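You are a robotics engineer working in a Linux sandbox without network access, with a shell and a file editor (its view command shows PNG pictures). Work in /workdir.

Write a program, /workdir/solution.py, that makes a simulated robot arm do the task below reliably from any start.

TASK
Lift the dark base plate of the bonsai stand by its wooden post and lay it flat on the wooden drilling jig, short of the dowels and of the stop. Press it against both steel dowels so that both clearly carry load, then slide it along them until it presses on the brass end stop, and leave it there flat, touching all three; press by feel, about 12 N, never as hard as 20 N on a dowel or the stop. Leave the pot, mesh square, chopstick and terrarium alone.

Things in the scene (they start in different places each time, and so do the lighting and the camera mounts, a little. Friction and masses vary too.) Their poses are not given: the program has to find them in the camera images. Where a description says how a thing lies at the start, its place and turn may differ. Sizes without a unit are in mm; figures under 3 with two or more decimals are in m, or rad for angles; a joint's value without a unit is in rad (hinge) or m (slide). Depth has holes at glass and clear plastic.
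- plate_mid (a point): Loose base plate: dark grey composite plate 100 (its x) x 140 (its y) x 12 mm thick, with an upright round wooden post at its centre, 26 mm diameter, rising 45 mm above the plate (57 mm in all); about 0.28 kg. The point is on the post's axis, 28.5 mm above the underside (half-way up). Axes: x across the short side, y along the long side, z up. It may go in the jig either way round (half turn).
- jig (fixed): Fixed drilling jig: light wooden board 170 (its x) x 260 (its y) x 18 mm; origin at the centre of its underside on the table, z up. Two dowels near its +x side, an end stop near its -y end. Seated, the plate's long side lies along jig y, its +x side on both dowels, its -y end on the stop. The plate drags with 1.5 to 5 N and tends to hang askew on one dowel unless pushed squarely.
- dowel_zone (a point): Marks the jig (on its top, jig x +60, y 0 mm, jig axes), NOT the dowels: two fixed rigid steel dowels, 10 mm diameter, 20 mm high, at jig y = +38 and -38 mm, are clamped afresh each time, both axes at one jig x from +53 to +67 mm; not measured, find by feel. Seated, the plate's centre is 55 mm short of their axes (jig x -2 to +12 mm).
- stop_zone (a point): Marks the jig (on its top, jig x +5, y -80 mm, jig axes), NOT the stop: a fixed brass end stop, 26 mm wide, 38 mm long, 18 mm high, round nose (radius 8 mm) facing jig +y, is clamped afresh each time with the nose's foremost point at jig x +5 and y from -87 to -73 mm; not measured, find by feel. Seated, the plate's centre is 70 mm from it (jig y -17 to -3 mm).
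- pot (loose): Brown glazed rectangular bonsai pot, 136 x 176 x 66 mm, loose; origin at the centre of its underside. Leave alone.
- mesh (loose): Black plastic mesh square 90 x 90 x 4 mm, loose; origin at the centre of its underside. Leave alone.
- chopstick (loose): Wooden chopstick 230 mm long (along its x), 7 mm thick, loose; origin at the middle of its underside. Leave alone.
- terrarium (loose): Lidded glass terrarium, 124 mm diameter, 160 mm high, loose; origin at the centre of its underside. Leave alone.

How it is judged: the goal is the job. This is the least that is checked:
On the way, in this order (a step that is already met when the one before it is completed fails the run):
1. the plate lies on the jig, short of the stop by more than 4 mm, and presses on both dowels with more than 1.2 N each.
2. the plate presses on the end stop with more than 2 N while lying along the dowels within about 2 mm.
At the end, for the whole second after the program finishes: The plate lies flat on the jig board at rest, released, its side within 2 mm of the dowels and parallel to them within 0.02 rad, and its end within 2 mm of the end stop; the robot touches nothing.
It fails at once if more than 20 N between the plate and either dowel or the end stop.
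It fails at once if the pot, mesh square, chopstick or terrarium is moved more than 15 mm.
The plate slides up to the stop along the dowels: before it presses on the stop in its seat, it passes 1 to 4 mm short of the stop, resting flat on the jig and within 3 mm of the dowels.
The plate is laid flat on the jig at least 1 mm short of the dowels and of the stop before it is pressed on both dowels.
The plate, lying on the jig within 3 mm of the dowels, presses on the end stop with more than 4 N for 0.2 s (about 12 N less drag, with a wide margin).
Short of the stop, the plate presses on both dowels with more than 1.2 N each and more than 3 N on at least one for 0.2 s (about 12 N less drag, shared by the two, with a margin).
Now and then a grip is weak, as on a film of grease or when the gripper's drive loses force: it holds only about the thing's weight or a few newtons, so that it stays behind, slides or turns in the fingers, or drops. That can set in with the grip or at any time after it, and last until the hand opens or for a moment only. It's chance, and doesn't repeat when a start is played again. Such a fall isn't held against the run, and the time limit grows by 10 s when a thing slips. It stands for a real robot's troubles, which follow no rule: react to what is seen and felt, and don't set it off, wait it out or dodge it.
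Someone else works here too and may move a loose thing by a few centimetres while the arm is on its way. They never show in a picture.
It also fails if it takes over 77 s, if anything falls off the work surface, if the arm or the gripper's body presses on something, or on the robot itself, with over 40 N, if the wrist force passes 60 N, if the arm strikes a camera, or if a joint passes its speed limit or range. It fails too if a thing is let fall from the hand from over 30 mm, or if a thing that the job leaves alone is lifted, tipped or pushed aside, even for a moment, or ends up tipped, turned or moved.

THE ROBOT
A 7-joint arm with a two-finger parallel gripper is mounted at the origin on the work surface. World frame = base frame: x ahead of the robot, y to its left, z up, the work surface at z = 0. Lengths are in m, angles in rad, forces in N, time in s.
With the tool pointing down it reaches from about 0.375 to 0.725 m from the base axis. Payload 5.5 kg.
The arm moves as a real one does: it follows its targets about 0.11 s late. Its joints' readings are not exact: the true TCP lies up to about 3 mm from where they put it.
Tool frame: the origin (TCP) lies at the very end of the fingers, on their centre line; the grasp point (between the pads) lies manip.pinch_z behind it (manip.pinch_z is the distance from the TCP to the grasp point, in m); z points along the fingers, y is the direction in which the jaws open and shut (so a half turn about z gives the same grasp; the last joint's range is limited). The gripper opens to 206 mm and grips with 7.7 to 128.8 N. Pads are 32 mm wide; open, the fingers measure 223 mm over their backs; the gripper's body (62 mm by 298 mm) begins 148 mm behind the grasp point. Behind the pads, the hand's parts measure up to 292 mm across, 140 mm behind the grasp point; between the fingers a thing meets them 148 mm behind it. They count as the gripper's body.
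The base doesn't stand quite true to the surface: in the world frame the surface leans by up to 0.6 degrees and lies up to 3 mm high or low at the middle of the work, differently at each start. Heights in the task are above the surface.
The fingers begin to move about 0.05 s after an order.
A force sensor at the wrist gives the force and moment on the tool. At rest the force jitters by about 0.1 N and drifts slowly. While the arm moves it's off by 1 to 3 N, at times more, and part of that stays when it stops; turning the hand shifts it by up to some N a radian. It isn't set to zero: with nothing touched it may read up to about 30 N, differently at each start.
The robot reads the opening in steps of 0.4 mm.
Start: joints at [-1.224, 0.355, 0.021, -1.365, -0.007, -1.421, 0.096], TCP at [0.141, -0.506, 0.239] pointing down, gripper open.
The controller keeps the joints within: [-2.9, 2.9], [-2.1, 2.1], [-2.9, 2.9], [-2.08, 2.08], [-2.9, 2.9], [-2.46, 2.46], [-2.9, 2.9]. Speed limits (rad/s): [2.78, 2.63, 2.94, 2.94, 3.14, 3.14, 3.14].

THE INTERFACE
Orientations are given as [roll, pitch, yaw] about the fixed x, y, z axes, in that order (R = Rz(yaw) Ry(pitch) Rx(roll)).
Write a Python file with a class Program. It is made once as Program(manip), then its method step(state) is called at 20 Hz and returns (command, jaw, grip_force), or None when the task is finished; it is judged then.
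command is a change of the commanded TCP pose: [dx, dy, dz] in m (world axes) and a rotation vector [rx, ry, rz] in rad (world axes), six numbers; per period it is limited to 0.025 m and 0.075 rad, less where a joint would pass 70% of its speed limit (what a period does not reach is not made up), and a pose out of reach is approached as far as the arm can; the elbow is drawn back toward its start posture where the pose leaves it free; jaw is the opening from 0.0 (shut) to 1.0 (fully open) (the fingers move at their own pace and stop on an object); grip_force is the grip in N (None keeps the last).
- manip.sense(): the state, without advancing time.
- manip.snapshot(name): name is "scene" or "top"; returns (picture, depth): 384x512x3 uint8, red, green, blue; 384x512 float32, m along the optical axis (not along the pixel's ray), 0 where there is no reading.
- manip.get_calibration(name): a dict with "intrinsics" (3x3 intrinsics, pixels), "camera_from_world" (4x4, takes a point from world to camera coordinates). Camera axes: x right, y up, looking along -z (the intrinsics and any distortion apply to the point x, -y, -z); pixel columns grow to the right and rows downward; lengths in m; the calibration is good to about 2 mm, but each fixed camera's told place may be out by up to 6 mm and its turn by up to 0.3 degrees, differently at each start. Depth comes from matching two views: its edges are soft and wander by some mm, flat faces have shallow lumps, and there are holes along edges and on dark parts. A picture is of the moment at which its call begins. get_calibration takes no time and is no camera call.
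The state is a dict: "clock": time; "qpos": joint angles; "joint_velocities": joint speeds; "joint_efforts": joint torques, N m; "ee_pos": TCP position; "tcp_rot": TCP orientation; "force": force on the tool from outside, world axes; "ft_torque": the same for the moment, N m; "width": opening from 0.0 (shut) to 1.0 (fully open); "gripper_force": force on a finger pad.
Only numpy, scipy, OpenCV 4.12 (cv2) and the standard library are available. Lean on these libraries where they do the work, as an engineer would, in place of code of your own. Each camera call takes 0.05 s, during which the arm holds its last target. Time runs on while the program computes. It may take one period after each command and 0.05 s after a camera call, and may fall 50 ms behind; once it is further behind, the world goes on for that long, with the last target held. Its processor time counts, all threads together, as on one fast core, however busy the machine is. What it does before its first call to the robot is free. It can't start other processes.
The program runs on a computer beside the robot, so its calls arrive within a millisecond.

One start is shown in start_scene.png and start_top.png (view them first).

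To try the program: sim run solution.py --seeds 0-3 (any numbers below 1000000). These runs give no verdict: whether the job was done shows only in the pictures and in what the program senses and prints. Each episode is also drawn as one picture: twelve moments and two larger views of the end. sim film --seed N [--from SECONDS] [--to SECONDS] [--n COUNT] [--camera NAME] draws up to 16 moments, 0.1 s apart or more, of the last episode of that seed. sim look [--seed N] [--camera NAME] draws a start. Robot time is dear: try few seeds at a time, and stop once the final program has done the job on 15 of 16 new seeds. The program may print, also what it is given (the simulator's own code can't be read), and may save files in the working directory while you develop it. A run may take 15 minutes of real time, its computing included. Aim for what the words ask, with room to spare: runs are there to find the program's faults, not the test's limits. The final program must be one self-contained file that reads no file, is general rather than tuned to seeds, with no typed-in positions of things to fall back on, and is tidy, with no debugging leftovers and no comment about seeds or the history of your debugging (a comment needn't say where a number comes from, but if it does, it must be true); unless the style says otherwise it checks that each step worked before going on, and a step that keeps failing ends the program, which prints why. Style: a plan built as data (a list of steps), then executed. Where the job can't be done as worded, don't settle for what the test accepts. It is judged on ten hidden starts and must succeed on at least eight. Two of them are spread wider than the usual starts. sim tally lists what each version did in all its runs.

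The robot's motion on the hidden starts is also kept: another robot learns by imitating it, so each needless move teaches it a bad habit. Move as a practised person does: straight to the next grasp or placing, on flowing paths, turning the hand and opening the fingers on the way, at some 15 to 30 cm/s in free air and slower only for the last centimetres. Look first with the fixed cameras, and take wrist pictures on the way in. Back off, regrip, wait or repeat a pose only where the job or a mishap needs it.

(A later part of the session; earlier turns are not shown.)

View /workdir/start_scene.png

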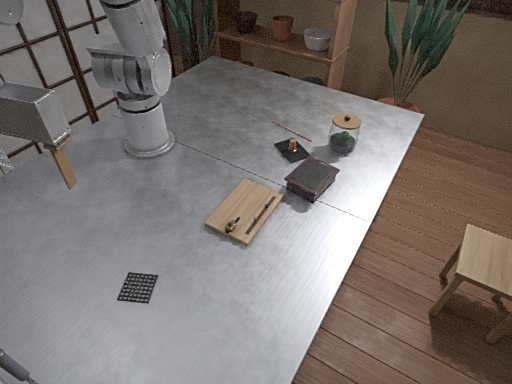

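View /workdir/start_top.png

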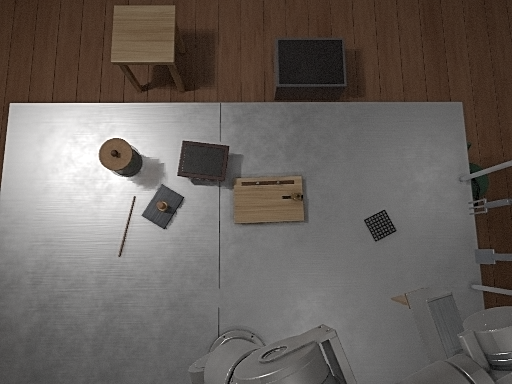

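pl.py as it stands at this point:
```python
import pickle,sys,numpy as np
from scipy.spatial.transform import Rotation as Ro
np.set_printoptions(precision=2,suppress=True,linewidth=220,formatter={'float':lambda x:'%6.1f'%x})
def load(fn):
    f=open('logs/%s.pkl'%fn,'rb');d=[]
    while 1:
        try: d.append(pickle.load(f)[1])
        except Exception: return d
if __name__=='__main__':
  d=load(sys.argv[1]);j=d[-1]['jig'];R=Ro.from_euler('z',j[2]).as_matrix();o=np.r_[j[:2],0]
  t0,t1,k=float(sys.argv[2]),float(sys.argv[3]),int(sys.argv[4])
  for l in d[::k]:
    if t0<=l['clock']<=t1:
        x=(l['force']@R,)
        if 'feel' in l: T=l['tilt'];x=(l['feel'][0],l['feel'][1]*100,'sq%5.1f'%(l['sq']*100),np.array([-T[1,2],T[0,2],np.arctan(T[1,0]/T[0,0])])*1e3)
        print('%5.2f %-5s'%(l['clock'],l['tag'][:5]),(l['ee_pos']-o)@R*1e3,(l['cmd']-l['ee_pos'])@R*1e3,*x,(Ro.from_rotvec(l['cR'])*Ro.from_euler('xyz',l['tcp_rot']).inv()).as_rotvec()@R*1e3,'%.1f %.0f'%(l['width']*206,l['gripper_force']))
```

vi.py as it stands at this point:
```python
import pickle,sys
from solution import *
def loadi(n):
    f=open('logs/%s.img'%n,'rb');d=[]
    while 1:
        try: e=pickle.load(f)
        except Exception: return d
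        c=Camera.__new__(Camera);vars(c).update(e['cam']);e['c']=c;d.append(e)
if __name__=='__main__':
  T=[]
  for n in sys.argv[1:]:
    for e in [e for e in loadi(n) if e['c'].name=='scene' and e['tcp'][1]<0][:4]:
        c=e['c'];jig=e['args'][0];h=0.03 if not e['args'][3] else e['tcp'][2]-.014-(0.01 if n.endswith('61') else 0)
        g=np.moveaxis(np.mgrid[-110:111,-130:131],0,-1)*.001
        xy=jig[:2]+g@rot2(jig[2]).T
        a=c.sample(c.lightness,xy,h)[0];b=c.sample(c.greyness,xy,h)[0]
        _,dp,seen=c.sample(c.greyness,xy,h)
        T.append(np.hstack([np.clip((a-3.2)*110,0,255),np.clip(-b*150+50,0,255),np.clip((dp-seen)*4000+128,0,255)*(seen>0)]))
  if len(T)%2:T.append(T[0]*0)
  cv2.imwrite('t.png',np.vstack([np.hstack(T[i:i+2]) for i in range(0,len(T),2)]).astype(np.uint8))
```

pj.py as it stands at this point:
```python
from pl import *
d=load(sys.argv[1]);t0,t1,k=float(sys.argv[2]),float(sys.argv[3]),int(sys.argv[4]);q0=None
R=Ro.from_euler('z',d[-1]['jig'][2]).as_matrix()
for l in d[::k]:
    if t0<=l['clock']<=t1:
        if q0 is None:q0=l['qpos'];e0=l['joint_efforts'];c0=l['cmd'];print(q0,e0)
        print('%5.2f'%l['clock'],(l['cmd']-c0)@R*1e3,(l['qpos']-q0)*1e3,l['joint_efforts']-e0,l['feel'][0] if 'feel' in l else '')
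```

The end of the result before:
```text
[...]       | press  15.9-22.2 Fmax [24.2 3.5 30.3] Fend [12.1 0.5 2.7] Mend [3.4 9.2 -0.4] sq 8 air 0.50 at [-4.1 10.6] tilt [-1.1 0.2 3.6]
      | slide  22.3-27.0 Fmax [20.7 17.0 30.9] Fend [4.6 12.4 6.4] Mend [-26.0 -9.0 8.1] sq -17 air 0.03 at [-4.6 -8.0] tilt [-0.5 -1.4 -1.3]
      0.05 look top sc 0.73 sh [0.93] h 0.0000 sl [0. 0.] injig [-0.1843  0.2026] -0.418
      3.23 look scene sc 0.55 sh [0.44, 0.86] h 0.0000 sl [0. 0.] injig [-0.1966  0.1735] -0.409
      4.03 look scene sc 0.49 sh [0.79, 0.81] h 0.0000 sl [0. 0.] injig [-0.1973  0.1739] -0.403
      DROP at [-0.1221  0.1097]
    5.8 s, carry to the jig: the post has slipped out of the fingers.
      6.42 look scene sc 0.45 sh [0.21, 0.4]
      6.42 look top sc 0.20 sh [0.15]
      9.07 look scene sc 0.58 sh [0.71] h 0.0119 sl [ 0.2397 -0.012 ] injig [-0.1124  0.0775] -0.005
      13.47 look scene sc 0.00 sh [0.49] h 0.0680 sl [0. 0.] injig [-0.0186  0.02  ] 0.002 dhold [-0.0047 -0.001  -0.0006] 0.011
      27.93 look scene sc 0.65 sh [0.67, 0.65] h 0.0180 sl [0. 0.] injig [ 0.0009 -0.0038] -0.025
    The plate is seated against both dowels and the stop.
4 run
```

```bash
cd /workdir; python3 -c "
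import pl
for n in ('55020162','54711761','55014358'):print(pl.load(n)[-1]['jig']*100)"; python3 pl.py 55020162 15.4 27.2 2; cat > v3.py <<'E'
from vi import *
T=[]
for n in sys.argv[1:]:
    for e in [e for e in loadi(n) if e['c'].name=='scene' and e['tag'][:4]=='find'][:2]:
        c=e['c'];jig=e['args'][0];g=np.moveaxis(np.mgrid[-190:111,-100:201],0,-1)*.001
        xy=jig[:2]+g@rot2(jig[2]).T;a=c.sample(c.lightness,xy,.03)[0];_,dp,seen=c.sample(c.greyness,xy,.03)
        I=[cv2.cvtColor(x.astype(np.uint8),cv2.COLOR_GRAY2BGR) for x in(np.clip((a-3.2)*110,0,255),np.clip((dp-seen)*3000+128,0,255)*(seen>0))]
        r=c.find_plate(*e['args'])
        if r:
            q=local(r.pose[:2]+(np.array([[1,1],[1,-1],[-1,-1],[-1,1]])*[.05,.07])@rot2(r.pose[2]).T,jig)*1e3+[190,100]
            for x in I:cv2.polylines(x,[q[:,::-1].astype(np.int32)],True,(0,0,255))
        T.append(np.vstack(I))
cv2.imwrite('t.png',np.hstack(T))
E
python3 v3.py 54708472 55014358 55020162
```

View /workdir/t.png

```text
[  58.1  -12.9  -14.0]
[  64.7  -13.4   16.5]
[  45.8  -18.4  -19.4]
15.47 touch [ -14.6   10.6   44.1] [   0.4    0.4   -1.3] [  -0.1    0.0    1.0] [   1.3    2.2    1.6] sq  1.7 [  -1.0   -0.4   -0.0] [   1.0    0.4    0.0] 25.6 8
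15.57 touch [ -14.2   10.6   43.5] [   0.5    0.4   -1.1] [  -0.6   -0.2    1.0] [  10.0   -9.9    1.5] sq  2.9 [  -1.0   -0.0   -0.0] [   1.0    0.0    0.0] 25.6 8
15.68 touch [ -13.8   10.6   43.0] [   0.5    0.4   -1.1] [  -0.5   -0.1    1.9] [   6.6   -3.0    2.8] sq  3.5 [  -1.0   -0.0   -0.1] [   1.0    0.0    0.1] 25.6 8
15.78 lay f [ -13.5   10.5   42.8] [   0.2    0.5   -0.2] [  -4.2    1.5   19.1] [   2.1   -4.0    1.6] sq -0.2 [  -1.2    0.2   -0.1] [   1.2   -0.2    0.1] 25.6 8
15.88 press [ -13.2   10.3   42.7] [   0.1    0.7    0.3] [  -4.5    1.6   20.1] [  -7.0   -5.7    0.7] sq -0.8 [  -1.5    0.3   -0.1] [   1.5   -0.3    0.1] 25.6 8
15.97 press [ -13.0   10.2   42.5] [   0.1    0.8    0.8] [  -5.6    1.9   27.6] [  -4.9   -4.7    2.7] sq  1.0 [  -1.7    0.3   -0.1] [   1.7   -0.3    0.1] 25.6 12
16.07 press [ -12.7   10.1   42.4] [   0.1    0.9    1.3] [  -5.9    1.5   28.4] [   7.4    0.0    1.0] sq  0.9 [  -1.9    0.4   -0.1] [   1.9   -0.4    0.1] 25.6 12
16.18 press [ -12.5   10.0   42.3] [   0.1    1.0    1.8] [  -7.2    1.5   29.6] [   9.3  -11.8    1.9] sq  3.2 [  -2.0    0.5   -0.1] [   2.0   -0.5    0.1] 25.6 12
16.27 press [ -12.2    9.9   42.1] [   0.1    1.0    2.3] [  -5.3    0.6   27.2] [  10.6    6.2    1.9] sq  4.9 [  -2.1    0.5   -0.1] [   2.1   -0.5    0.2] 25.6 12
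16.38 press [ -12.0    9.9   42.0] [   0.1    1.1    2.8] [  -6.1    1.0   28.3] [  -0.2   -2.0    2.4] sq  4.4 [  -2.2    0.6   -0.1] [   2.2   -0.6    0.3] 25.6 12
16.48 press [ -11.8    9.8   41.9] [   0.1    1.1    3.3] [  -5.3    1.0   28.7] [   2.2  -14.5    1.7] sq  3.0 [  -2.2    0.8   -0.1] [   2.2   -0.8    0.2] 25.6 12
16.57 press [ -11.8    9.8   41.7] [   0.4    1.2    3.8] [  -3.8    0.7   29.1] [   5.8  -10.0    1.5] sq  2.3 [  -2.3    1.4   -0.0] [   2.3   -1.4    0.2] 25.6 12
16.68 press [ -11.8    9.8   41.6] [   0.7    1.2    4.3] [  -3.2    0.9   28.2] [   2.1   -2.3    0.5] sq -0.0 [  -2.3    2.0    0.0] [   2.3   -2.0    0.1] 25.6 12
16.77 press [ -11.8    9.8   41.7] [   1.2    1.2    4.6] [  -1.8   -0.4   18.7] [   2.1   -3.5    0.6] sq  3.8 [  -2.3    2.3   -0.0] [   2.3   -2.3    0.1] 25.6 12
16.88 press [ -11.8    9.8   41.7] [   1.7    1.2    4.9] [  -0.6   -0.0   19.7] [  -0.3    0.1    0.3] sq  1.1 [  -2.3    2.9   -0.1] [   2.3   -2.9    0.2] 25.6 12
16.98 press [ -11.8    9.8   41.8] [   2.4    1.2    4.8] [  -0.7   -1.4    7.6] [   7.1    1.5   -0.1] sq  6.3 [  -2.2    3.7   -0.1] [   2.2   -3.7    0.2] 25.6 12
17.07 press [ -11.8   10.1   41.9] [   2.9    0.8    4.6] [  -0.1    0.2    0.0] [  -9.9   -6.2   -0.2] sq -1.0 [  -1.6    4.4   -0.2] [   1.6   -4.4    0.4] 25.6 12
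17.18 press [ -11.3   10.7   42.6] [   2.6    0.3    3.7] [  -0.4    0.4    0.0] [  -9.2  -12.7    0.9] sq -0.1 [  -0.9    5.2    0.0] [   0.9   -5.2    0.1] 25.6 12
17.27 press [  -9.7   10.7   43.8] [   1.3    0.2    2.2] [  -0.1    0.4    0.2] [ -12.7   -4.3    1.6] sq  0.1 [  -0.9    3.0    0.3] [   0.9   -3.0   -0.1] 25.6 12
17.38 press [  -8.7   10.6   45.0] [   0.6    0.3    0.7] [  -0.2    0.3    0.2] [  -7.6   -8.3    0.9] sq  0.1 [  -1.0    1.2    0.1] [   1.0   -1.2    0.0] 25.6 12
17.48 press [  -8.3   10.6   45.6] [   0.4    0.4   -0.1] [  -0.2    0.2    0.4] [  -5.6   -7.1   -0.4] sq -0.9 [  -1.1    0.4    0.1] [   1.1   -0.4    0.1] 25.6 12
17.57 press [  -8.0   10.6   45.7] [   0.4    0.4   -0.4] [  -0.2    0.1    0.3] [  -2.9   -6.8    0.4] sq  0.1 [  -1.0    0.2    0.1] [   1.0   -0.2    0.1] 25.6 12
17.68 press [  -7.7   10.6   45.7] [   0.2    0.4   -0.7] [  -0.3    0.0    0.2] [   1.2   -7.2    0.8] sq  1.1 [  -1.0   -0.1    0.1] [   1.0    0.1    0.0] 25.6 12
17.77 press [  -7.3   10.6   45.7] [   0.2    0.4   -1.0] [  -0.2   -0.1    0.2] [   5.2   -5.5   -0.3] sq  0.5 [  -1.0   -0.4    0.1] [   1.0    0.4    0.0] 25.6 12
17.88 press [  -7.0   10.6   45.7] [   0.1    0.4   -1.2] [  -0.5    0.1    0.2] [  -0.1  -13.6    0.6] sq  0.9 [  -1.0   -0.6    0.1] [   1.0    0.6    0.1] 25.6 12
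17.98 press [  -6.8   10.6   45.6] [   0.1    0.4   -1.4] [  -0.3   -0.0    0.5] [   2.5   -9.9    0.7] sq  1.3 [  -1.0   -0.7    0.1] [   1.0    0.7    0.0] 25.6 12
18.07 press [  -6.5   10.6   45.6] [   0.1    0.4   -1.7] [  -0.5    0.0    0.4] [  -0.6  -14.7    1.0] sq  1.4 [  -1.0   -0.9    0.1] [   1.0    0.9    0.1] 25.6 12
18.18 press [  -6.3   10.6   45.6] [   0.1    0.4   -1.9] [  -0.4   -0.1    0.3] [   3.8  -11.6   -0.1] sq  0.8 [  -1.0   -1.0    0.1] [   1.0    1.0    0.1] 25.6 12
18.27 press [  -6.0   10.6   45.6] [   0.1    0.4   -2.1] [  -0.4   -0.0   -0.0] [   1.5  -11.1    1.4] sq  1.9 [  -1.0   -1.2    0.1] [   1.0    1.2    0.0] 25.6 12
18.38 press [  -5.7   10.6   45.6] [   0.1    0.4   -2.4] [  -0.3    0.1    0.0] [  -3.7   -8.0    1.6] sq  1.5 [  -1.0   -1.4    0.1] [   1.0    1.4    0.1] 25.6 12
18.48 press [  -5.5   10.6   45.5] [   0.1    0.4   -2.6] [  -0.4    0.0    0.3] [  -0.3  -12.2    0.8] sq  1.1 [  -1.0   -1.5    0.1] [   1.0    1.5    0.0] 25.6 12
18.57 press [  -5.5   10.6   44.9] [   0.3    0.4   -2.2] [  -0.5   -0.2    0.1] [   5.4  -15.3    1.0] sq  2.2 [  -1.0   -0.6    0.1] [   1.0    0.6    0.0] 25.6 12
18.68 press [  -5.8   10.6   43.9] [   0.8    0.4   -1.4] [  -0.1   -0.0   -0.1] [   1.2   -1.9    0.3] sq  0.5 [  -1.0    0.9    0.1] [   1.0   -0.9    0.0] 25.6 12
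18.77 press [  -5.9   10.6   43.2] [   1.2    0.4   -1.0] [  -0.3   -0.1   -0.0] [   2.8   -7.8    0.2] sq  0.9 [  -1.0    1.9    0.1] [   1.0   -1.9    0.1] 25.6 12
18.88 press [  -5.8   10.6   42.8] [   1.4    0.4   -0.8] [  -0.1    0.0    0.1] [  -0.6   -2.2   -0.2] sq -0.2 [  -1.1    2.4    0.1] [   1.1   -2.4    0.0] 25.6 12
18.98 press [  -5.2   10.6   42.5] [   1.0    0.4   -0.8] [  -0.6   -0.1    0.2] [   6.8   -2.8   -1.7] sq -0.6 [  -1.1    1.6    0.1] [   1.1   -1.6    0.1] 25.6 12
19.07 press [  -5.0   10.6   42.2] [   1.1    0.4   -0.8] [  -1.6   -0.0    0.4] [   1.2   -3.3   -6.6] sq -4.9 [  -1.0    1.7   -0.1] [   1.0   -1.7    0.3] 25.6 12
19.18 press [  -4.8   10.6   41.9] [   1.1    0.4   -0.7] [  -3.5    0.2    0.9] [  -1.6   -6.1  -15.2] sq-12.3 [  -1.0    1.7   -0.3] [   1.0   -1.7   -0.0] 25.6 12
19.27 press [  -4.6   10.6   41.7] [   1.2    0.4   -0.5] [  -8.4    1.3   11.6] [   3.3  -13.4  -18.4] sq-14.8 [  -1.0    1.8   -0.6] [   1.0   -1.8   -1.0] 25.6 12
19.38 press [  -4.3   10.6   41.7] [   1.1    0.4   -0.5] [ -11.7    2.2   12.9] [  -1.8  -16.8  -11.8] sq -8.1 [  -0.9    1.6   -1.6] [   0.9   -1.6   -1.0] 25.6 12
19.48 press [  -4.3   10.6   41.6] [   0.9    0.4   -0.2] [ -16.1    2.8   19.1] [  -3.9  -24.4   -3.8] sq  2.2 [  -0.9    1.7   -2.5] [   0.9   -1.7   -0.1] 25.6 12
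19.57 press [  -4.3   10.6   41.6] [   0.7    0.4    0.2] [ -18.6    3.1   21.6] [  -4.7  -23.5   -1.4] sq  6.4 [  -0.9    1.7   -2.8] [   0.9   -1.7    0.3] 25.6 12
19.68 press [  -4.2   10.6   41.6] [   0.2    0.4    0.7] [ -20.9    3.4   23.9] [  -8.4  -18.7    1.0] sq 11.2 [  -0.9    1.8   -2.7] [   0.9   -1.8    1.0] 25.6 12
19.77 press [  -4.2   10.6   41.6] [  -0.4    0.5    1.1] [ -22.8    3.4   26.0] [  -2.4  -17.5    1.3] sq 13.6 [  -0.9    1.8   -2.5] [   0.9   -1.8    1.8] 25.6 12
19.88 press [  -4.2   10.6   41.5] [  -1.2    0.5    1.5] [ -24.2    3.4   27.5] [  -3.0  -19.4    2.2] sq 16.0 [  -1.0    1.9   -2.2] [   1.0   -1.9    2.9] 26.0 12
19.98 press [  -4.2   10.6   41.5] [  -1.9    0.5    1.9] [ -22.7    2.4   27.9] [   1.4  -22.8    4.1] sq 18.8 [  -1.1    2.0   -1.9] [   1.1   -2.0    4.4] 25.6 12
20.07 press [  -4.4   10.6   41.6] [  -1.6    0.5    2.0] [  -6.7    0.7    7.4] [  -7.4   -1.0    1.1] sq  5.3 [  -1.2    1.9   -1.0] [   1.3   -1.9    3.8] 25.6 12
20.18 press [  -4.5   10.7   41.6] [  -1.2    0.5    1.7] [  -2.3   -0.7    1.4] [   8.2    9.8   -4.8] sq  0.4 [  -1.3    2.0    0.3] [   1.3   -2.0    2.5] 25.6 12
20.27 press [  -4.6   10.8   41.8] [  -0.9    0.4    1.2] [  -1.9   -0.1   -0.2] [  -1.9    1.2   -6.5] sq -4.0 [  -1.0    1.6    1.2] [   1.0   -1.6    1.6] 25.6 12
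20.38 press [  -4.7   10.8   42.3] [  -0.5    0.3    0.5] [  -1.0    0.2    0.0] [  -5.4   -0.5   -5.9] sq -5.6 [  -0.9    0.7    1.7] [   0.9   -0.7    1.0] 25.6 12
20.48 press [  -4.7   10.8   42.8] [  -0.3    0.3   -0.2] [  -1.0   -0.0    0.2] [   2.4    4.1   -5.2] sq -4.0 [  -0.9    0.1    2.2] [   0.9   -0.1    0.6] 25.6 12
20.57 press [  -4.6   10.8   42.9] [  -0.1    0.3   -0.6] [  -1.4    0.1   -0.0] [   1.7    9.3   -8.0] sq -6.9 [  -0.9   -0.1    2.5] [   0.9    0.1    0.3] 25.6 12
20.68 press [  -4.6   10.9   42.9] [   0.1    0.3   -0.8] [  -2.5    0.3    0.1] [   2.5    4.7  -10.0] sq -8.6 [  -0.9   -0.1    2.8] [   0.9    0.1    0.0] 25.6 12
20.77 press [  -4.5   10.9   42.9] [   0.3    0.3   -1.0] [  -3.8    0.4    0.4] [   2.8    1.6  -11.4] sq -9.0 [  -0.9   -0.0    3.1] [   0.9    0.0   -0.8] 25.6 12
20.88 press [  -4.5   10.9   42.8] [   0.5    0.3   -1.2] [  -4.8    0.6    0.7] [   1.1    2.7  -11.4] sq -8.6 [  -0.9    0.0    3.3] [   0.9   -0.0   -1.5] 25.6 12
20.98 press [  -4.5   10.8   42.8] [   0.7    0.3   -1.5] [  -5.5    0.7    0.9] [   2.7    8.3  -11.4] sq -8.0 [  -0.9    0.0    3.5] [   0.9   -0.0   -2.1] 25.6 12
21.07 press [  -4.4   10.8   42.8] [   1.0    0.4   -1.7] [  -6.5    0.9    1.2] [  -2.0    7.2  -10.1] sq -6.5 [  -0.9    0.0    2.9] [   0.9   -0.0   -1.8] 25.6 12
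21.18 press [  -4.4   10.8   42.8] [   1.2    0.4   -1.9] [  -7.6    0.9    1.4] [  -2.0    4.2   -9.2] sq -4.6 [  -0.9    0.1    2.5] [   0.9   -0.1   -1.6] 25.6 12
21.27 press [  -4.4   10.8   42.7] [   1.4    0.4   -2.1] [  -8.7    0.8    1.6] [  -0.5    3.1   -7.9] sq -1.7 [  -0.9    0.1    2.4] [   0.9   -0.1   -1.4] 25.6 12
21.38 press [  -4.3   10.8   42.7] [   1.5    0.4   -2.2] [  -9.7    0.8    2.0] [   2.2    6.5   -8.7] sq -1.3 [  -0.9    0.1    2.3] [   0.9   -0.1   -1.3] 25.6 12
21.48 press [  -4.3   10.8   42.7] [   1.6    0.4   -2.4] [ -10.8    0.9    2.4] [  -0.0   -3.7   -5.0] sq  3.2 [  -0.9    0.1    2.3] [   0.9   -0.1   -1.3] 25.6 12
21.57 press [  -4.2   10.7   42.7] [   1.7    0.4   -2.5] [ -10.7    0.9    2.3] [  -2.5    5.7   -4.1] sq  3.9 [  -1.0    0.1    2.5] [   1.0   -0.1   -1.5] 25.6 12
21.68 press [  -4.2   10.7   42.7] [   1.7    0.5   -2.7] [ -10.6    0.8    2.0] [  -1.0    4.5   -1.6] sq  6.6 [  -1.0    0.1    2.4] [   1.0   -0.1   -1.1] 25.6 12
21.77 press [  -4.2   10.7   42.6] [   1.7    0.5   -2.8] [ -11.8    0.8    2.6] [  -1.1   -2.2   -2.3] sq  7.1 [  -1.0    0.2    2.6] [   1.0   -0.2   -0.9] 25.6 12
21.88 press [  -4.1   10.7   42.6] [   1.7    0.5   -2.9] [ -11.4    0.5    2.3] [   2.6    6.1   -0.7] sq  9.4 [  -1.0    0.1    2.8] [   1.0   -0.1   -0.6] 25.6 12
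21.98 press [  -4.1   10.7   42.6] [   1.7    0.5   -3.1] [ -11.4    0.7    2.3] [   0.2    8.0   -0.3] sq  9.2 [  -1.1    0.1    3.0] [   1.1   -0.1   -0.2] 25.6 12
22.07 press [  -4.0   10.7   42.6] [   1.7    0.5   -3.2] [ -11.4    0.4    2.6] [   3.8   12.1   -0.5] sq  9.9 [  -1.1    0.1    3.3] [   1.1   -0.1    0.2] 25.6 12
22.18 press [  -4.0   10.7   42.6] [   1.7    0.5   -3.3] [ -12.3    0.6    2.5] [   0.4    8.9   -0.3] sq 10.6 [  -1.1    0.2    3.5] [   1.1   -0.2    0.8] 25.6 12
22.27 slide [  -3.9   10.6   42.5] [   1.6    0.2   -3.4] [ -12.1    0.7    2.6] [  -3.7    8.8   -0.6] sq  9.6 [  -1.1    0.2    3.7] [   1.1   -0.2    1.0] 25.6 12
22.38 slide [  -4.0   10.6   42.5] [   1.5   -0.1   -3.6] [ -13.8    1.5    1.4] [  -1.5   19.3    1.0] sq  9.7 [  -1.0    0.2    3.7] [   1.0   -0.3    1.3] 25.6 25
22.48 slide [  -3.9   10.5   42.5] [   1.3   -0.2   -3.8] [ -14.6    2.4    1.5] [  -1.9   13.8   -1.1] sq  4.6 [  -0.7    0.3    3.9] [   0.7   -0.3    1.1] 25.6 25
22.57 slide [  -4.0   10.3   42.3] [   1.2   -0.5   -3.8] [ -13.7    2.9    2.5] [  -8.1    4.4   -0.6] sq  2.1 [  -0.6    0.2    4.0] [   0.6   -0.2    0.9] 25.6 25
22.68 slide [  -4.0   10.1   42.1] [   1.1   -1.0   -3.7] [ -13.1    3.0    2.5] [  -6.7    3.3    0.4] sq  1.7 [  -0.6   -0.0    4.2] [   0.6    0.0    0.7] 25.6 25
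22.77 slide [  -4.1    9.6   41.9] [   1.0   -1.2   -3.6] [ -13.1    4.0    4.5] [ -14.8    4.5   -0.2] sq  0.4 [  -0.5   -0.1    4.4] [   0.5    0.1    0.6] 25.6 25
22.88 slide [  -4.2    8.9   41.9] [   1.0   -1.2   -3.5] [ -13.3    4.2    5.8] [ -11.9   -0.4    1.0] sq  0.8 [  -0.4   -0.2    4.4] [   0.4    0.2    0.6] 25.6 25
22.98 slide [  -4.2    8.2   41.8] [   0.9   -1.2   -3.5] [ -13.6    4.4    6.6] [ -14.9  -17.0    2.5] sq  1.7 [  -0.4   -0.3    4.3] [   0.4    0.3    0.6] 25.6 25
23.07 slide [  -4.2    7.6   41.7] [   0.7   -1.2   -3.4] [ -13.5    4.7    7.4] [ -17.0  -21.7    1.5] sq -0.3 [  -0.4   -0.4    4.3] [   0.4    0.4    0.6] 25.6 25
23.18 slide [  -4.3    7.0   41.7] [   0.7   -1.3   -3.4] [ -13.5    4.7    9.2] [  -9.0  -31.1    2.5] sq -0.0 [  -0.3   -0.4    4.4] [   0.3    0.4    0.6] 25.6 25
23.27 slide [  -4.3    6.4   41.6] [   0.5   -1.4   -3.3] [ -13.4    5.6   12.3] [ -17.5  -24.1    0.8] sq -2.6 [  -0.3   -0.5    4.4] [   0.3    0.5    0.5] 25.6 25
23.38 slide [  -4.3    5.7   41.6] [   0.4   -1.4   -3.3] [ -13.6    6.2   15.1] [ -16.6  -29.4    1.2] sq -3.0 [  -0.2   -0.6    4.5] [   0.2    0.6    0.5] 25.6 25
23.48 slide [  -4.3    5.2   41.6] [   0.2   -1.5   -3.1] [ -13.5    6.6   18.0] [ -15.2  -26.9    1.1] sq -3.9 [  -0.2   -0.7    4.6] [   0.2    0.7    0.4] 25.6 25
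23.57 slide [  -4.3    4.6   41.6] [   0.1   -1.5   -2.8] [ -12.9    6.4   18.5] [  -8.6  -28.2    0.9] sq -5.2 [  -0.1   -0.8    4.6] [   0.1    0.8    0.4] 25.6 25
23.68 slide [  -4.3    3.9   41.6] [   0.1   -1.6   -2.5] [ -11.6    6.0   17.7] [  -7.8  -25.4    1.2] sq -6.2 [  -0.1   -0.8    4.6] [   0.1    0.8    0.4] 25.6 25
23.77 slide [  -4.3    3.3   41.6] [   0.1   -1.6   -2.3] [ -10.2    5.7   17.3] [  -8.4  -22.7    0.9] sq -7.7 [  -0.1   -0.9    4.5] [   0.1    0.9    0.4] 25.6 25
23.88 slide [  -4.3    2.6   41.6] [   0.1   -1.6   -2.1] [  -9.1    5.5   17.7] [  -5.2  -22.3    0.7] sq -8.9 [   0.0   -0.9    4.5] [  -0.0    0.9    0.4] 25.6 25
23.98 slide [  -4.4    2.0   41.6] [   0.1   -1.6   -1.9] [  -8.4    5.5   18.0] [  -6.0  -27.0    1.3] sq -9.0 [   0.1   -1.0    4.4] [  -0.1    1.0    0.4] 25.6 25
24.07 slide [  -4.4    1.4   41.6] [   0.2   -1.7   -1.6] [  -7.1    5.4   18.2] [  -6.3  -17.4    1.9] sq -9.0 [   0.2   -1.0    4.3] [  -0.2    1.0    0.4] 25.6 25
24.18 slide [  -4.4    0.5   41.6] [   0.2   -1.4   -1.5] [  -6.4    4.3   14.5] [  -5.2  -27.1    0.1] sq-11.6 [  -0.3   -1.0    4.5] [   0.3    1.0   -0.1] 25.6 25
24.27 slide [  -4.4   -0.4   41.6] [   0.2   -1.3   -1.5] [  -4.3    3.6   11.7] [  -9.8  -16.5    0.9] sq-11.2 [  -0.5   -1.0    4.2] [   0.5    1.0   -0.1] 25.6 25
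24.38 slide [  -4.5   -1.2   41.6] [   0.4   -1.2   -1.6] [  -2.0    2.6    9.0] [  -7.4   -2.6    0.4] sq-10.1 [  -0.7   -1.1    3.9] [   0.7    1.1    0.2] 25.6 25
24.48 slide [  -4.5   -2.1   41.7] [   0.7   -1.0   -1.6] [  -0.7    1.4    6.9] [   3.9   -5.4    0.6] sq -5.3 [  -1.0   -1.1    3.8] [   1.0    1.1    0.3] 25.6 25
24.57 slide [  -4.5   -3.1   41.7] [   0.9   -0.9   -1.6] [  -0.0    1.5    6.2] [  -6.7    3.9    0.2] sq -6.0 [  -1.1   -1.1    3.9] [   1.1    1.1    0.2] 25.6 25
24.68 slide [  -4.3   -3.9   41.7] [   0.9   -0.5   -1.8] [  -8.0    2.5    4.0] [  -9.2   -9.1    3.7] sq -9.6 [  -1.1   -1.3    3.8] [   1.1    1.3    0.2] 25.6 25
24.77 slide [  -4.2   -4.2   41.5] [   0.2   -0.4   -1.2] [ -20.5    9.7   27.9] [ -16.8  -43.9    5.3] sq-15.4 [  -0.8   -1.1    4.0] [   0.8    1.1   -0.6] 25.6 25
24.88 slide [  -4.2   -4.3   41.5] [  -0.6   -0.6   -0.9] [ -20.3    9.6   27.8] [ -13.0  -38.9    5.4] sq-15.3 [  -0.7   -1.1    4.2] [   0.7    1.1   -1.6] 25.6 25
24.98 slide [  -4.2   -4.3   41.5] [  -1.3   -0.9   -0.5] [ -20.4    9.6   27.7] [ -15.7  -42.1    5.0] sq-15.7 [  -0.7   -1.0    4.3] [   0.7    1.0   -2.5] 25.6 25
25.07 slide [  -4.2   -4.3   41.5] [  -2.1   -1.1   -0.1] [ -20.5    9.7   27.8] [ -20.0  -45.5    5.4] sq-15.4 [  -0.7   -1.1    4.3] [   0.7    1.1   -3.3] 25.6 25
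25.18 slide [  -4.3   -4.3   41.5] [  -2.7   -1.4    0.3] [ -17.6    9.6   30.6] [ -12.7  -39.3    5.2] sq-14.4 [  -0.7   -1.0    4.3] [   0.7    1.0   -3.9] 25.6 25
25.27 slide [  -4.3   -4.3   41.6] [  -2.7   -1.8    0.6] [  -8.8    5.7   18.8] [ -11.3  -23.7    2.3] sq-13.5 [  -0.7   -1.1    4.2] [   0.7    1.1   -4.4] 25.6 25
25.38 slide [  -4.5   -4.7   41.6] [  -2.4   -2.1    0.5] [  -1.9    2.5    8.6] [  -9.5  -14.8    1.9] sq -8.9 [  -0.8   -1.1    3.6] [   0.8    1.1   -4.0] 25.6 25
25.48 slide [  -4.5   -5.6   41.6] [  -2.1   -2.0    0.5] [   0.1    1.9    7.9] [  -6.4    3.7    1.8] sq -5.6 [  -0.8   -1.2    2.9] [   0.8    1.2   -3.3] 25.6 25
25.57 slide [  -4.6   -6.6   41.6] [  -1.8   -1.8    0.5] [   0.1    1.6    7.3] [  -0.2    1.6    0.2] sq -6.2 [  -0.8   -1.2    2.3] [   0.8    1.2   -2.7] 25.6 25
25.68 slide [  -4.7   -7.5   41.6] [  -1.4   -1.6    0.5] [   0.1    1.5    7.7] [   3.2   -0.7    0.2] sq -5.7 [  -0.8   -1.2    1.9] [   0.8    1.2   -2.3] 25.6 25
25.77 slide [  -4.7   -8.0   41.6] [  -1.1   -1.1    0.5] [  -0.6   15.8   10.7] [ -27.7   -2.4    3.1] sq -9.4 [  -0.5   -1.2    1.9] [   0.5    1.2   -2.3] 25.6 25
25.88 slide [  -4.7   -8.0   41.6] [  -0.9   -0.8    0.5] [  -0.7   16.7   11.1] [ -28.7   -1.1    3.5] sq -9.1 [  -0.5   -1.2    2.2] [   0.5    1.2   -2.6] 25.6 25
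25.98 slide [  -4.7   -8.1   41.6] [  -0.6   -0.6    0.5] [  -0.9   16.7   11.0] [ -28.7   -5.1    3.3] sq -9.4 [  -0.5   -1.2    2.2] [   0.5    1.2   -2.6] 25.6 25
26.07 slide [  -4.7   -8.0   41.6] [  -0.4   -0.3    0.5] [  -0.8   16.8   11.2] [ -31.7   -4.3    2.9] sq -9.7 [  -0.5   -1.2    2.2] [   0.5    1.2   -2.6] 25.6 25
26.18 slide [  -4.7   -8.0   41.6] [  -0.1   -0.0    0.5] [  -0.8   16.7   11.2] [ -28.0   -3.3    2.8] sq -9.8 [  -0.5   -1.2    2.2] [   0.5    1.2   -2.6] 25.6 25
26.27 slide [  -4.7   -8.1   41.6] [   0.1    0.3    0.5] [  -0.7   16.8   11.0] [ -31.0   -0.7    3.2] sq -9.4 [  -0.5   -1.2    2.2] [   0.5    1.2   -2.6] 25.6 25
26.38 slide [  -4.7   -8.0   41.6] [   0.4    0.5    0.5] [  -0.9   16.9   11.3] [ -34.9   -7.5    3.8] sq -8.9 [  -0.5   -1.2    2.0] [   0.5    1.2   -2.4] 25.6 25
26.48 slide [  -4.7   -8.1   41.7] [   0.6    0.8    0.5] [  -1.9   16.2    8.5] [ -31.6   -1.3    4.6] sq -9.0 [  -0.5   -1.2    1.4] [   0.5    1.3   -1.8] 25.6 25
26.57 slide [  -4.6   -8.1   41.7] [   0.5    1.0    0.4] [  -4.2   15.5    6.9] [ -29.4   -8.0    2.3] sq-13.1 [  -0.5   -1.4    0.7] [   0.5    1.4   -1.3] 25.6 25
26.68 slide [  -4.6   -8.1   41.7] [   0.6    1.2    0.4] [  -4.3   15.4    6.9] [ -25.9   -8.8    5.0] sq-10.5 [  -0.5   -1.4    0.1] [   0.5    1.4   -1.1] 25.6 25
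26.77 slide [  -4.6   -8.1   41.7] [   0.6    1.4    0.4] [  -4.4   15.6    6.8] [ -31.7  -11.2    6.6] sq -8.9 [  -0.5   -1.4   -0.5] [   0.5    1.4   -0.6] 25.6 25
26.88 slide [  -4.6   -8.1   41.7] [   0.6    1.5    0.4] [  -4.5   14.4    6.7] [ -26.0  -11.0    8.6] sq -7.0 [  -0.5   -1.4   -0.9] [   0.5    1.4   -0.2] 25.6 25
26.98 slide [  -4.6   -8.0   41.7] [   0.6    1.4    0.4] [  -4.5   11.7    6.2] [ -27.3   -5.7    8.0] sq -7.7 [  -0.5   -1.4   -1.2] [   0.5    1.4    0.1] 25.6 25
27.07 relea [  -4.6   -8.0   41.7] [   0.0    0.0    0.0] [ -11.0   41.5   11.5] [  -0.0    0.0    0.0] 25.6 25
27.18 relea [  -4.5   -8.2   41.7] [  -0.0    0.2   -0.0] [  -6.6   31.0    8.1] [   0.2    0.1    0.1] 31.0 0
```

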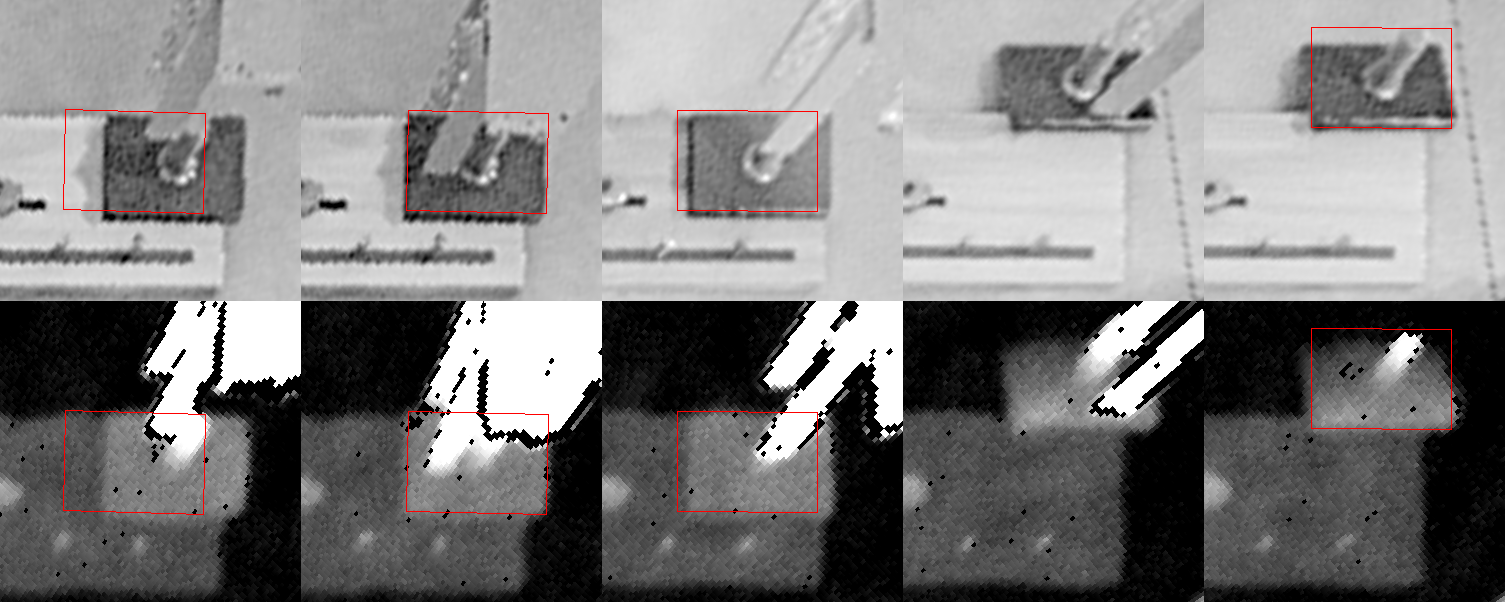

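```bash
cd /workdir; python3 pj.py 55020162 14.5 17.7 3;python3 pj.py 54711761 12.2 15.5 3; python3 pj.py 55020162 23.9 26 2
```

```text
[  -0.1    0.6   -0.1   -1.5    0.1   -1.0    1.5] [ -18.7  -62.3    5.6   17.8   -7.2    4.9    0.5]
14.57 [   0.0    0.0    0.0] [   0.0    0.0    0.0    0.0    0.0    0.0    0.0] [   0.0    0.0    0.0    0.0    0.0    0.0    0.0] [   0.2    0.3   -0.6]
14.72 [   0.7    0.0   -0.7] [  -4.0    0.0    6.5   -0.7   -4.5    1.2    3.4] [   0.4   -0.7   -0.2   -1.4    0.0    0.0   -0.0] [   0.0   -0.0   -0.0]
14.88 [   1.3    0.0   -1.4] [  -7.8    0.0   12.7   -0.7   -8.7    2.3    6.8] [   0.5   -0.3   -0.2   -3.0    0.1    0.0    0.0] [  -0.3   -0.0   -0.0]
15.03 [   2.0    0.0   -2.0] [ -11.5    0.0   18.6   -1.4  -12.7    3.3    9.9] [   0.5    2.3   -0.0   -1.2    0.1    0.1    0.0] [  -0.4   -0.0    0.1]
15.18 [   2.7    0.0   -2.7] [ -14.9    0.0   24.2   -1.8  -16.6    4.2   12.9] [   0.4    7.4    0.0   -1.4    0.0    0.0    0.0] [  -0.5    0.2    0.2]
15.32 [   3.4    0.0   -3.4] [ -18.2    0.1   29.5   -1.8  -20.2    5.2   15.7] [   0.4   12.3    0.2   -1.7    0.1    0.0   -0.0] [  -0.1    0.1    0.3]
15.47 [   4.0    0.0   -4.1] [ -21.4    1.2   34.5   -1.8  -23.7    6.0   18.4] [   0.5    8.1    0.2   -1.9    0.1    0.2    0.0] [  -0.1    0.0    1.0]
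15.62 [   4.7    0.0   -4.7] [ -24.4    2.2   39.3   -1.8  -27.0    6.8   20.9] [   0.6    8.4    0.4   -2.0    0.1    0.2    0.0] [  -0.5   -0.4    1.2]
15.78 [   4.9    0.0   -4.3] [ -27.2    2.5   43.7   -1.7  -30.3    7.1   23.4] [  -0.0   10.7    1.4   -1.6    0.4    0.7   -0.0] [  -4.2    1.5   19.1]
15.93 [   5.2    0.0   -3.7] [ -29.6    2.5   47.6   -1.7  -33.4    7.0   25.7] [  -0.3   -6.2    2.2   -2.6    0.6   -0.7    0.0] [  -6.4    2.4   28.8]
16.07 [   5.6    0.0   -3.2] [ -31.9    2.5   51.3   -1.7  -36.3    7.0   27.8] [  -0.4  -14.9    2.8   -1.0    0.8   -2.4    0.0] [  -5.9    1.5   28.4]
16.23 [   5.9    0.0   -2.6] [ -34.4    2.5   55.1   -1.7  -39.2    7.0   29.9] [  -0.0  -23.4    3.0    1.1    1.0   -4.4    0.0] [  -6.1    1.3   28.8]
16.38 [   6.3    0.0   -2.1] [ -36.7    2.5   58.7   -1.7  -41.8    7.0   31.9] [   0.1  -31.4    3.2    3.4    1.1   -6.3    0.1] [  -6.1    1.0   28.3]
16.52 [   6.7    0.0   -1.5] [ -38.9    2.5   62.1   -1.7  -44.4    6.6   33.7] [   0.2  -38.9    3.1    5.8    1.2   -7.5    0.0] [  -5.0    1.1   29.2]
16.68 [   7.1    0.0   -0.9] [ -40.9    2.4   65.5   -1.6  -46.8    5.8   35.5] [   0.2  -44.3    3.0    8.4    1.3   -8.4    0.0] [  -3.2    0.9   28.2]
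16.82 [   7.9    0.0   -0.5] [ -43.0    2.0   68.7   -1.7  -49.0    4.8   37.3] [   0.7  -45.5    2.9   11.9    1.2   -9.2    0.0] [  -1.1   -0.3   18.0]
16.98 [   8.8    0.0   -0.3] [ -45.2    2.0   72.2   -0.9  -51.3    3.0   39.1] [   1.3  -43.3    2.5   15.5    1.1   -9.2   -0.0] [  -0.7   -1.4    7.6]
17.12 [   9.4    0.0   -0.5] [ -47.3    2.0   75.9    1.2  -52.7   -0.5   40.9] [   0.8  -54.8    0.5   20.5   -0.1   -9.6   -0.0] [  -0.4    0.2   -0.1]
17.27 [   9.8    0.0   -0.9] [ -49.0    1.1   79.1    5.6  -54.8   -3.5   42.3] [   0.5  -59.7    0.3   16.0    0.1   -9.8    0.0] [  -0.1    0.4    0.2]
17.43 [  10.2    0.0   -1.3] [ -50.6   -1.0   81.4    6.8  -56.6   -4.6   43.7] [   0.4  -53.4    1.1   17.6    0.1   -9.7   -0.0] [  -0.2    0.1    0.4]
17.57 [  10.6    0.0   -1.7] [ -52.1   -1.6   83.8    7.1  -58.2   -4.9   45.0] [   0.5  -54.3    0.9   18.2    0.1   -9.7    0.0] [  -0.2    0.1    0.3]
[  -0.2    0.7    0.1   -1.3   -0.0   -1.1    1.3] [  -2.9  -61.2    5.3   19.2   -7.3    4.9    0.5]
12.27 [   0.0    0.0    0.0] [   0.0    0.0    0.0    0.0    0.0    0.0    0.0] [   0.0    0.0    0.0    0.0    0.0    0.0    0.0] [   0.1    0.2    0.1]
12.42 [   0.7   -0.0   -0.7] [  -0.0    1.5    0.7   -0.0   -1.2    0.5    1.1] [  -3.8   -0.9    3.8    4.4    0.2    0.0    0.0] [  -0.2   -0.0    0.4]
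12.57 [   1.3   -0.0   -1.4] [  -0.0    3.3    3.6   -0.0   -2.1    0.8    2.2] [  -8.8   -2.1    1.2   11.3   -0.0    0.0    0.0] [   0.2    0.1    0.4]
12.72 [   2.0   -0.0   -2.0] [  -0.0    5.0    5.3    0.0   -3.2    1.1    3.3] [ -14.8   -2.0    2.0   20.1    0.0    0.0    0.0] [   0.0    0.1    0.0]
12.87 [   2.7   -0.0   -2.7] [  -0.4    6.6    6.7    2.6   -4.2    1.4    4.2] [ -15.8   -2.1    1.9   18.2    0.0    0.0    0.0] [   0.1   -0.0    0.2]
13.02 [   3.4   -0.0   -3.4] [  -1.8    8.3    8.0    5.7   -5.3    1.7    5.2] [ -14.1   -1.8    2.2   17.0    0.1   -0.0    0.0] [   0.2   -0.2    0.3]
13.17 [   4.0   -0.0   -4.1] [  -2.6    9.9    9.2    7.1   -6.3    1.9    6.1] [ -14.1   -2.2    2.2   18.1    0.0    0.1    0.0] [  -0.2   -0.2    0.2]
13.32 [   4.0   -0.0   -3.7] [  -3.0   11.1   10.2    8.9   -7.4    2.0    7.0] [ -14.7   -3.2    2.6   16.1    0.3   -0.5    0.0] [  -0.4   -0.2    1.3]
13.47 [   4.0   -0.0   -4.1] [  -3.4   11.1   11.1    9.3   -7.7    2.0    7.3] [ -14.5   -2.0    2.1   14.9    0.2   -0.5    0.0] [  -0.5    0.1    1.4]
13.62 [   4.0   -0.0   -4.4] [  -3.7   11.1   11.7    9.3   -8.1    1.9    7.7] [ -14.6   -0.2    2.3   11.8    0.1    0.3   -0.0] [  -0.6    0.2    1.6]
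13.77 [   4.0   -0.0   -4.6] [  -4.0   11.1   12.2    9.3   -8.6    2.4    8.0] [ -14.7    2.1    2.4    7.8    0.2    0.5    0.0] [  -0.8    0.2    2.9]
13.92 [   4.0   -0.0   -4.7] [  -4.3   11.1   12.7    9.3   -9.0    3.2    8.3] [ -14.7    4.0    2.6    3.4    0.2    0.7    0.0] [  -1.0    0.2    4.3]
14.07 [   4.0   -0.0   -4.7] [  -4.6   11.1   13.2    9.3   -9.4    3.4    8.5] [ -14.7    5.0    2.7   -1.3    0.3    0.8    0.0] [  -1.5    0.5    5.9]
14.22 [   4.9    0.0   -4.5] [  -4.8   11.3   13.7    9.4   -9.9    3.4    9.0] [ -15.0    8.8    3.7   -0.2    0.4    0.2    0.0] [  -4.0    3.0   21.2]
14.37 [   5.3    0.1   -3.9] [  -4.9   11.5   14.5    9.4  -11.1    3.3   10.0] [ -15.1   12.5    4.4    6.8    1.1   -1.9   -0.0] [  -6.3    3.0   28.3]
14.52 [   5.7    0.1   -3.4] [  -5.1   11.5   15.1    9.4  -11.9    3.3   11.0] [ -14.7   12.0    5.0   12.3    1.3   -4.2   -0.0] [  -6.8    2.6   28.5]
14.67 [   6.3    0.1   -3.0] [  -5.4   11.6   15.9    9.8  -12.5    3.4   11.7] [ -14.1   10.2    4.8   15.2    1.3   -6.4    0.0] [  -3.5   -0.3   15.1]
14.82 [   7.3    0.1   -2.7] [  -5.8   12.5   17.1   11.9  -13.2    3.1   12.5] [ -13.8    7.3    4.7   16.3    1.2   -8.3    0.0] [  -3.6    0.0   14.5]
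14.97 [   8.4    0.1   -2.7] [  -6.0   14.4   18.5   15.6  -14.2    0.8   13.5] [ -13.8    5.0    4.3   15.7    1.2   -8.1    0.0] [  -3.2    0.1   13.7]
15.12 [   9.6    0.1   -2.7] [  -6.2   16.3   19.9   19.5  -15.3   -1.3   14.6] [ -13.9    4.8    4.3   15.6    1.1   -8.1   -0.0] [  -3.5    0.3   14.0]
15.27 [  10.7    0.1   -2.7] [  -6.3   18.2   21.3   23.3  -16.3   -3.3   15.7] [ -13.9    4.7    4.4   15.7    1.2   -8.1    0.0] [  -3.1    0.2   13.8]
15.42 [  11.8    0.1   -2.7] [  -6.4   20.1   22.7   27.2  -17.4   -5.3   16.8] [ -13.9    4.5    4.4   15.8    1.2   -8.1   -0.0] [  -3.5    0.2   13.6]
[  -0.2    0.6    0.0   -1.5   -0.0   -1.0    1.6] [ -21.3  -81.8    6.0   22.1   -9.2    8.3   -0.5]
23.98 [   0.0    0.0    0.0] [   0.0    0.0    0.0    0.0    0.0    0.0    0.0] [   0.0    0.0    0.0    0.0    0.0    0.0    0.0] [  -8.4    5.5   18.0]
24.07 [   0.0   -0.6    0.3] [  -1.2   -0.0    0.1    0.0   -0.0    0.0   -1.0] [   0.0   -1.9   -0.0    1.2   -0.1   -0.7   -0.0] [  -7.1    5.4   18.2]
24.18 [   0.0   -1.3    0.4] [  -2.4    0.0    0.3    0.0   -0.7    0.0   -1.9] [   0.4   -3.7    0.0    2.5    1.1   -1.5    0.0] [  -6.4    4.3   14.5]
24.27 [   0.0   -2.0    0.4] [  -3.7    0.0    0.3    0.0   -1.0    0.1   -2.7] [   1.0   -3.4    0.3    3.3    1.2   -1.9   -0.0] [  -4.3    3.6   11.7]
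24.38 [   0.2   -2.8    0.4] [  -5.0    0.0    0.3   -0.0   -1.3    0.1   -3.6] [   1.3   -1.8    0.5    4.3    1.5   -2.2    0.0] [  -2.0    2.6    9.0]
24.48 [   0.4   -3.5    0.4] [  -6.4    0.0    0.4    0.0   -1.6    0.1   -4.7] [   1.7    4.3    0.8    7.2    1.8   -2.6   -0.0] [  -0.7    1.4    6.9]
24.57 [   0.7   -4.3    0.4] [  -8.0    0.0    0.6    0.0   -1.9    0.1   -6.1] [   2.1   20.8    0.8   13.5    1.9   -3.4   -0.0] [  -0.0    1.5    6.2]
24.68 [   0.7   -4.8    0.2] [  -9.6    0.2    0.8    0.5   -2.0   -0.0   -7.4] [   3.5   33.1    1.1   17.6    1.7   -4.3    0.0] [  -8.0    2.5    4.0]
24.77 [   0.1   -5.0    0.6] [ -10.6    0.8    1.2    1.2   -1.9   -0.4   -8.2] [  -0.3   33.1   -0.1   16.8    1.6   -3.9    0.1] [ -20.5    9.7   27.9]
24.88 [  -0.6   -5.3    1.0] [ -10.8    0.8    1.3    1.3   -1.9   -0.4   -8.6] [  -1.1   19.7   -1.6   12.7    1.9   -3.9    0.1] [ -20.3    9.6   27.8]
24.98 [  -1.3   -5.5    1.3] [ -10.8    0.8    1.3    1.3   -1.9   -0.5   -8.6] [  -1.4    4.9   -3.9    6.5    2.5   -3.6    0.0] [ -20.4    9.6   27.7]
25.07 [  -2.1   -5.8    1.7] [ -10.8    0.8    1.3    1.3   -1.9   -0.5   -8.6] [  -1.7   -9.2   -6.3    0.4    3.2   -3.2    0.0] [ -20.5    9.7   27.8]
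25.18 [  -2.7   -6.0    2.1] [ -10.8    0.8    1.3    1.2   -2.0   -0.4   -8.6] [  -2.1  -23.3   -8.7   -4.5    3.9   -2.8    0.1] [ -17.6    9.6   30.6]
25.27 [  -2.8   -6.5    2.4] [ -10.9    0.5    1.3    0.8   -2.0   -0.3   -8.6] [  -2.7  -27.6  -10.3   -6.9    4.3   -2.7    0.1] [  -8.8    5.7   18.8]
25.38 [  -2.6   -7.2    2.4] [ -11.5    0.2    1.3    0.5   -2.0   -0.2   -8.6] [  -0.1  -30.2  -10.4   -6.1    4.5   -3.3   -0.0] [  -1.9    2.5    8.6]
25.48 [  -2.4   -8.0    2.4] [ -13.0    0.2    1.3    0.5   -2.0   -0.1   -9.4] [   1.5  -26.1   -9.6   -3.8    4.3   -3.8    0.0] [   0.1    1.9    7.9]
25.57 [  -2.1   -8.7    2.4] [ -14.6    0.2    1.3    0.5   -2.0   -0.1  -10.5] [   2.0  -30.0  -11.9   -4.1    4.9   -4.8    0.0] [   0.1    1.6    7.3]
25.68 [  -1.9   -9.5    2.4] [ -16.2    0.2    1.3    0.5   -2.0   -0.1  -11.6] [   2.2  -34.5  -14.5   -3.9    5.4   -6.1   -0.0] [   0.1    1.5    7.7]
25.77 [  -1.6   -9.5    2.4] [ -17.4    0.2    1.5    0.5   -1.8   -0.1  -12.8] [  -3.1  -34.5  -15.2   -1.9    5.5   -7.3    0.1] [  -0.6   15.8   10.7]
25.88 [  -1.4   -9.2    2.4] [ -17.4    0.2    1.5    0.5   -1.8   -0.1  -13.1] [  -3.9  -31.4  -14.1    0.5    5.2   -7.7    0.0] [  -0.7   16.7   11.1]
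25.98 [  -1.1   -9.0    2.4] [ -17.4    0.2    1.5    0.5   -1.8   -0.1  -13.2] [  -1.7  -28.5  -12.9    2.7    4.8   -8.2    0.2] [  -0.9   16.7   11.0]
```

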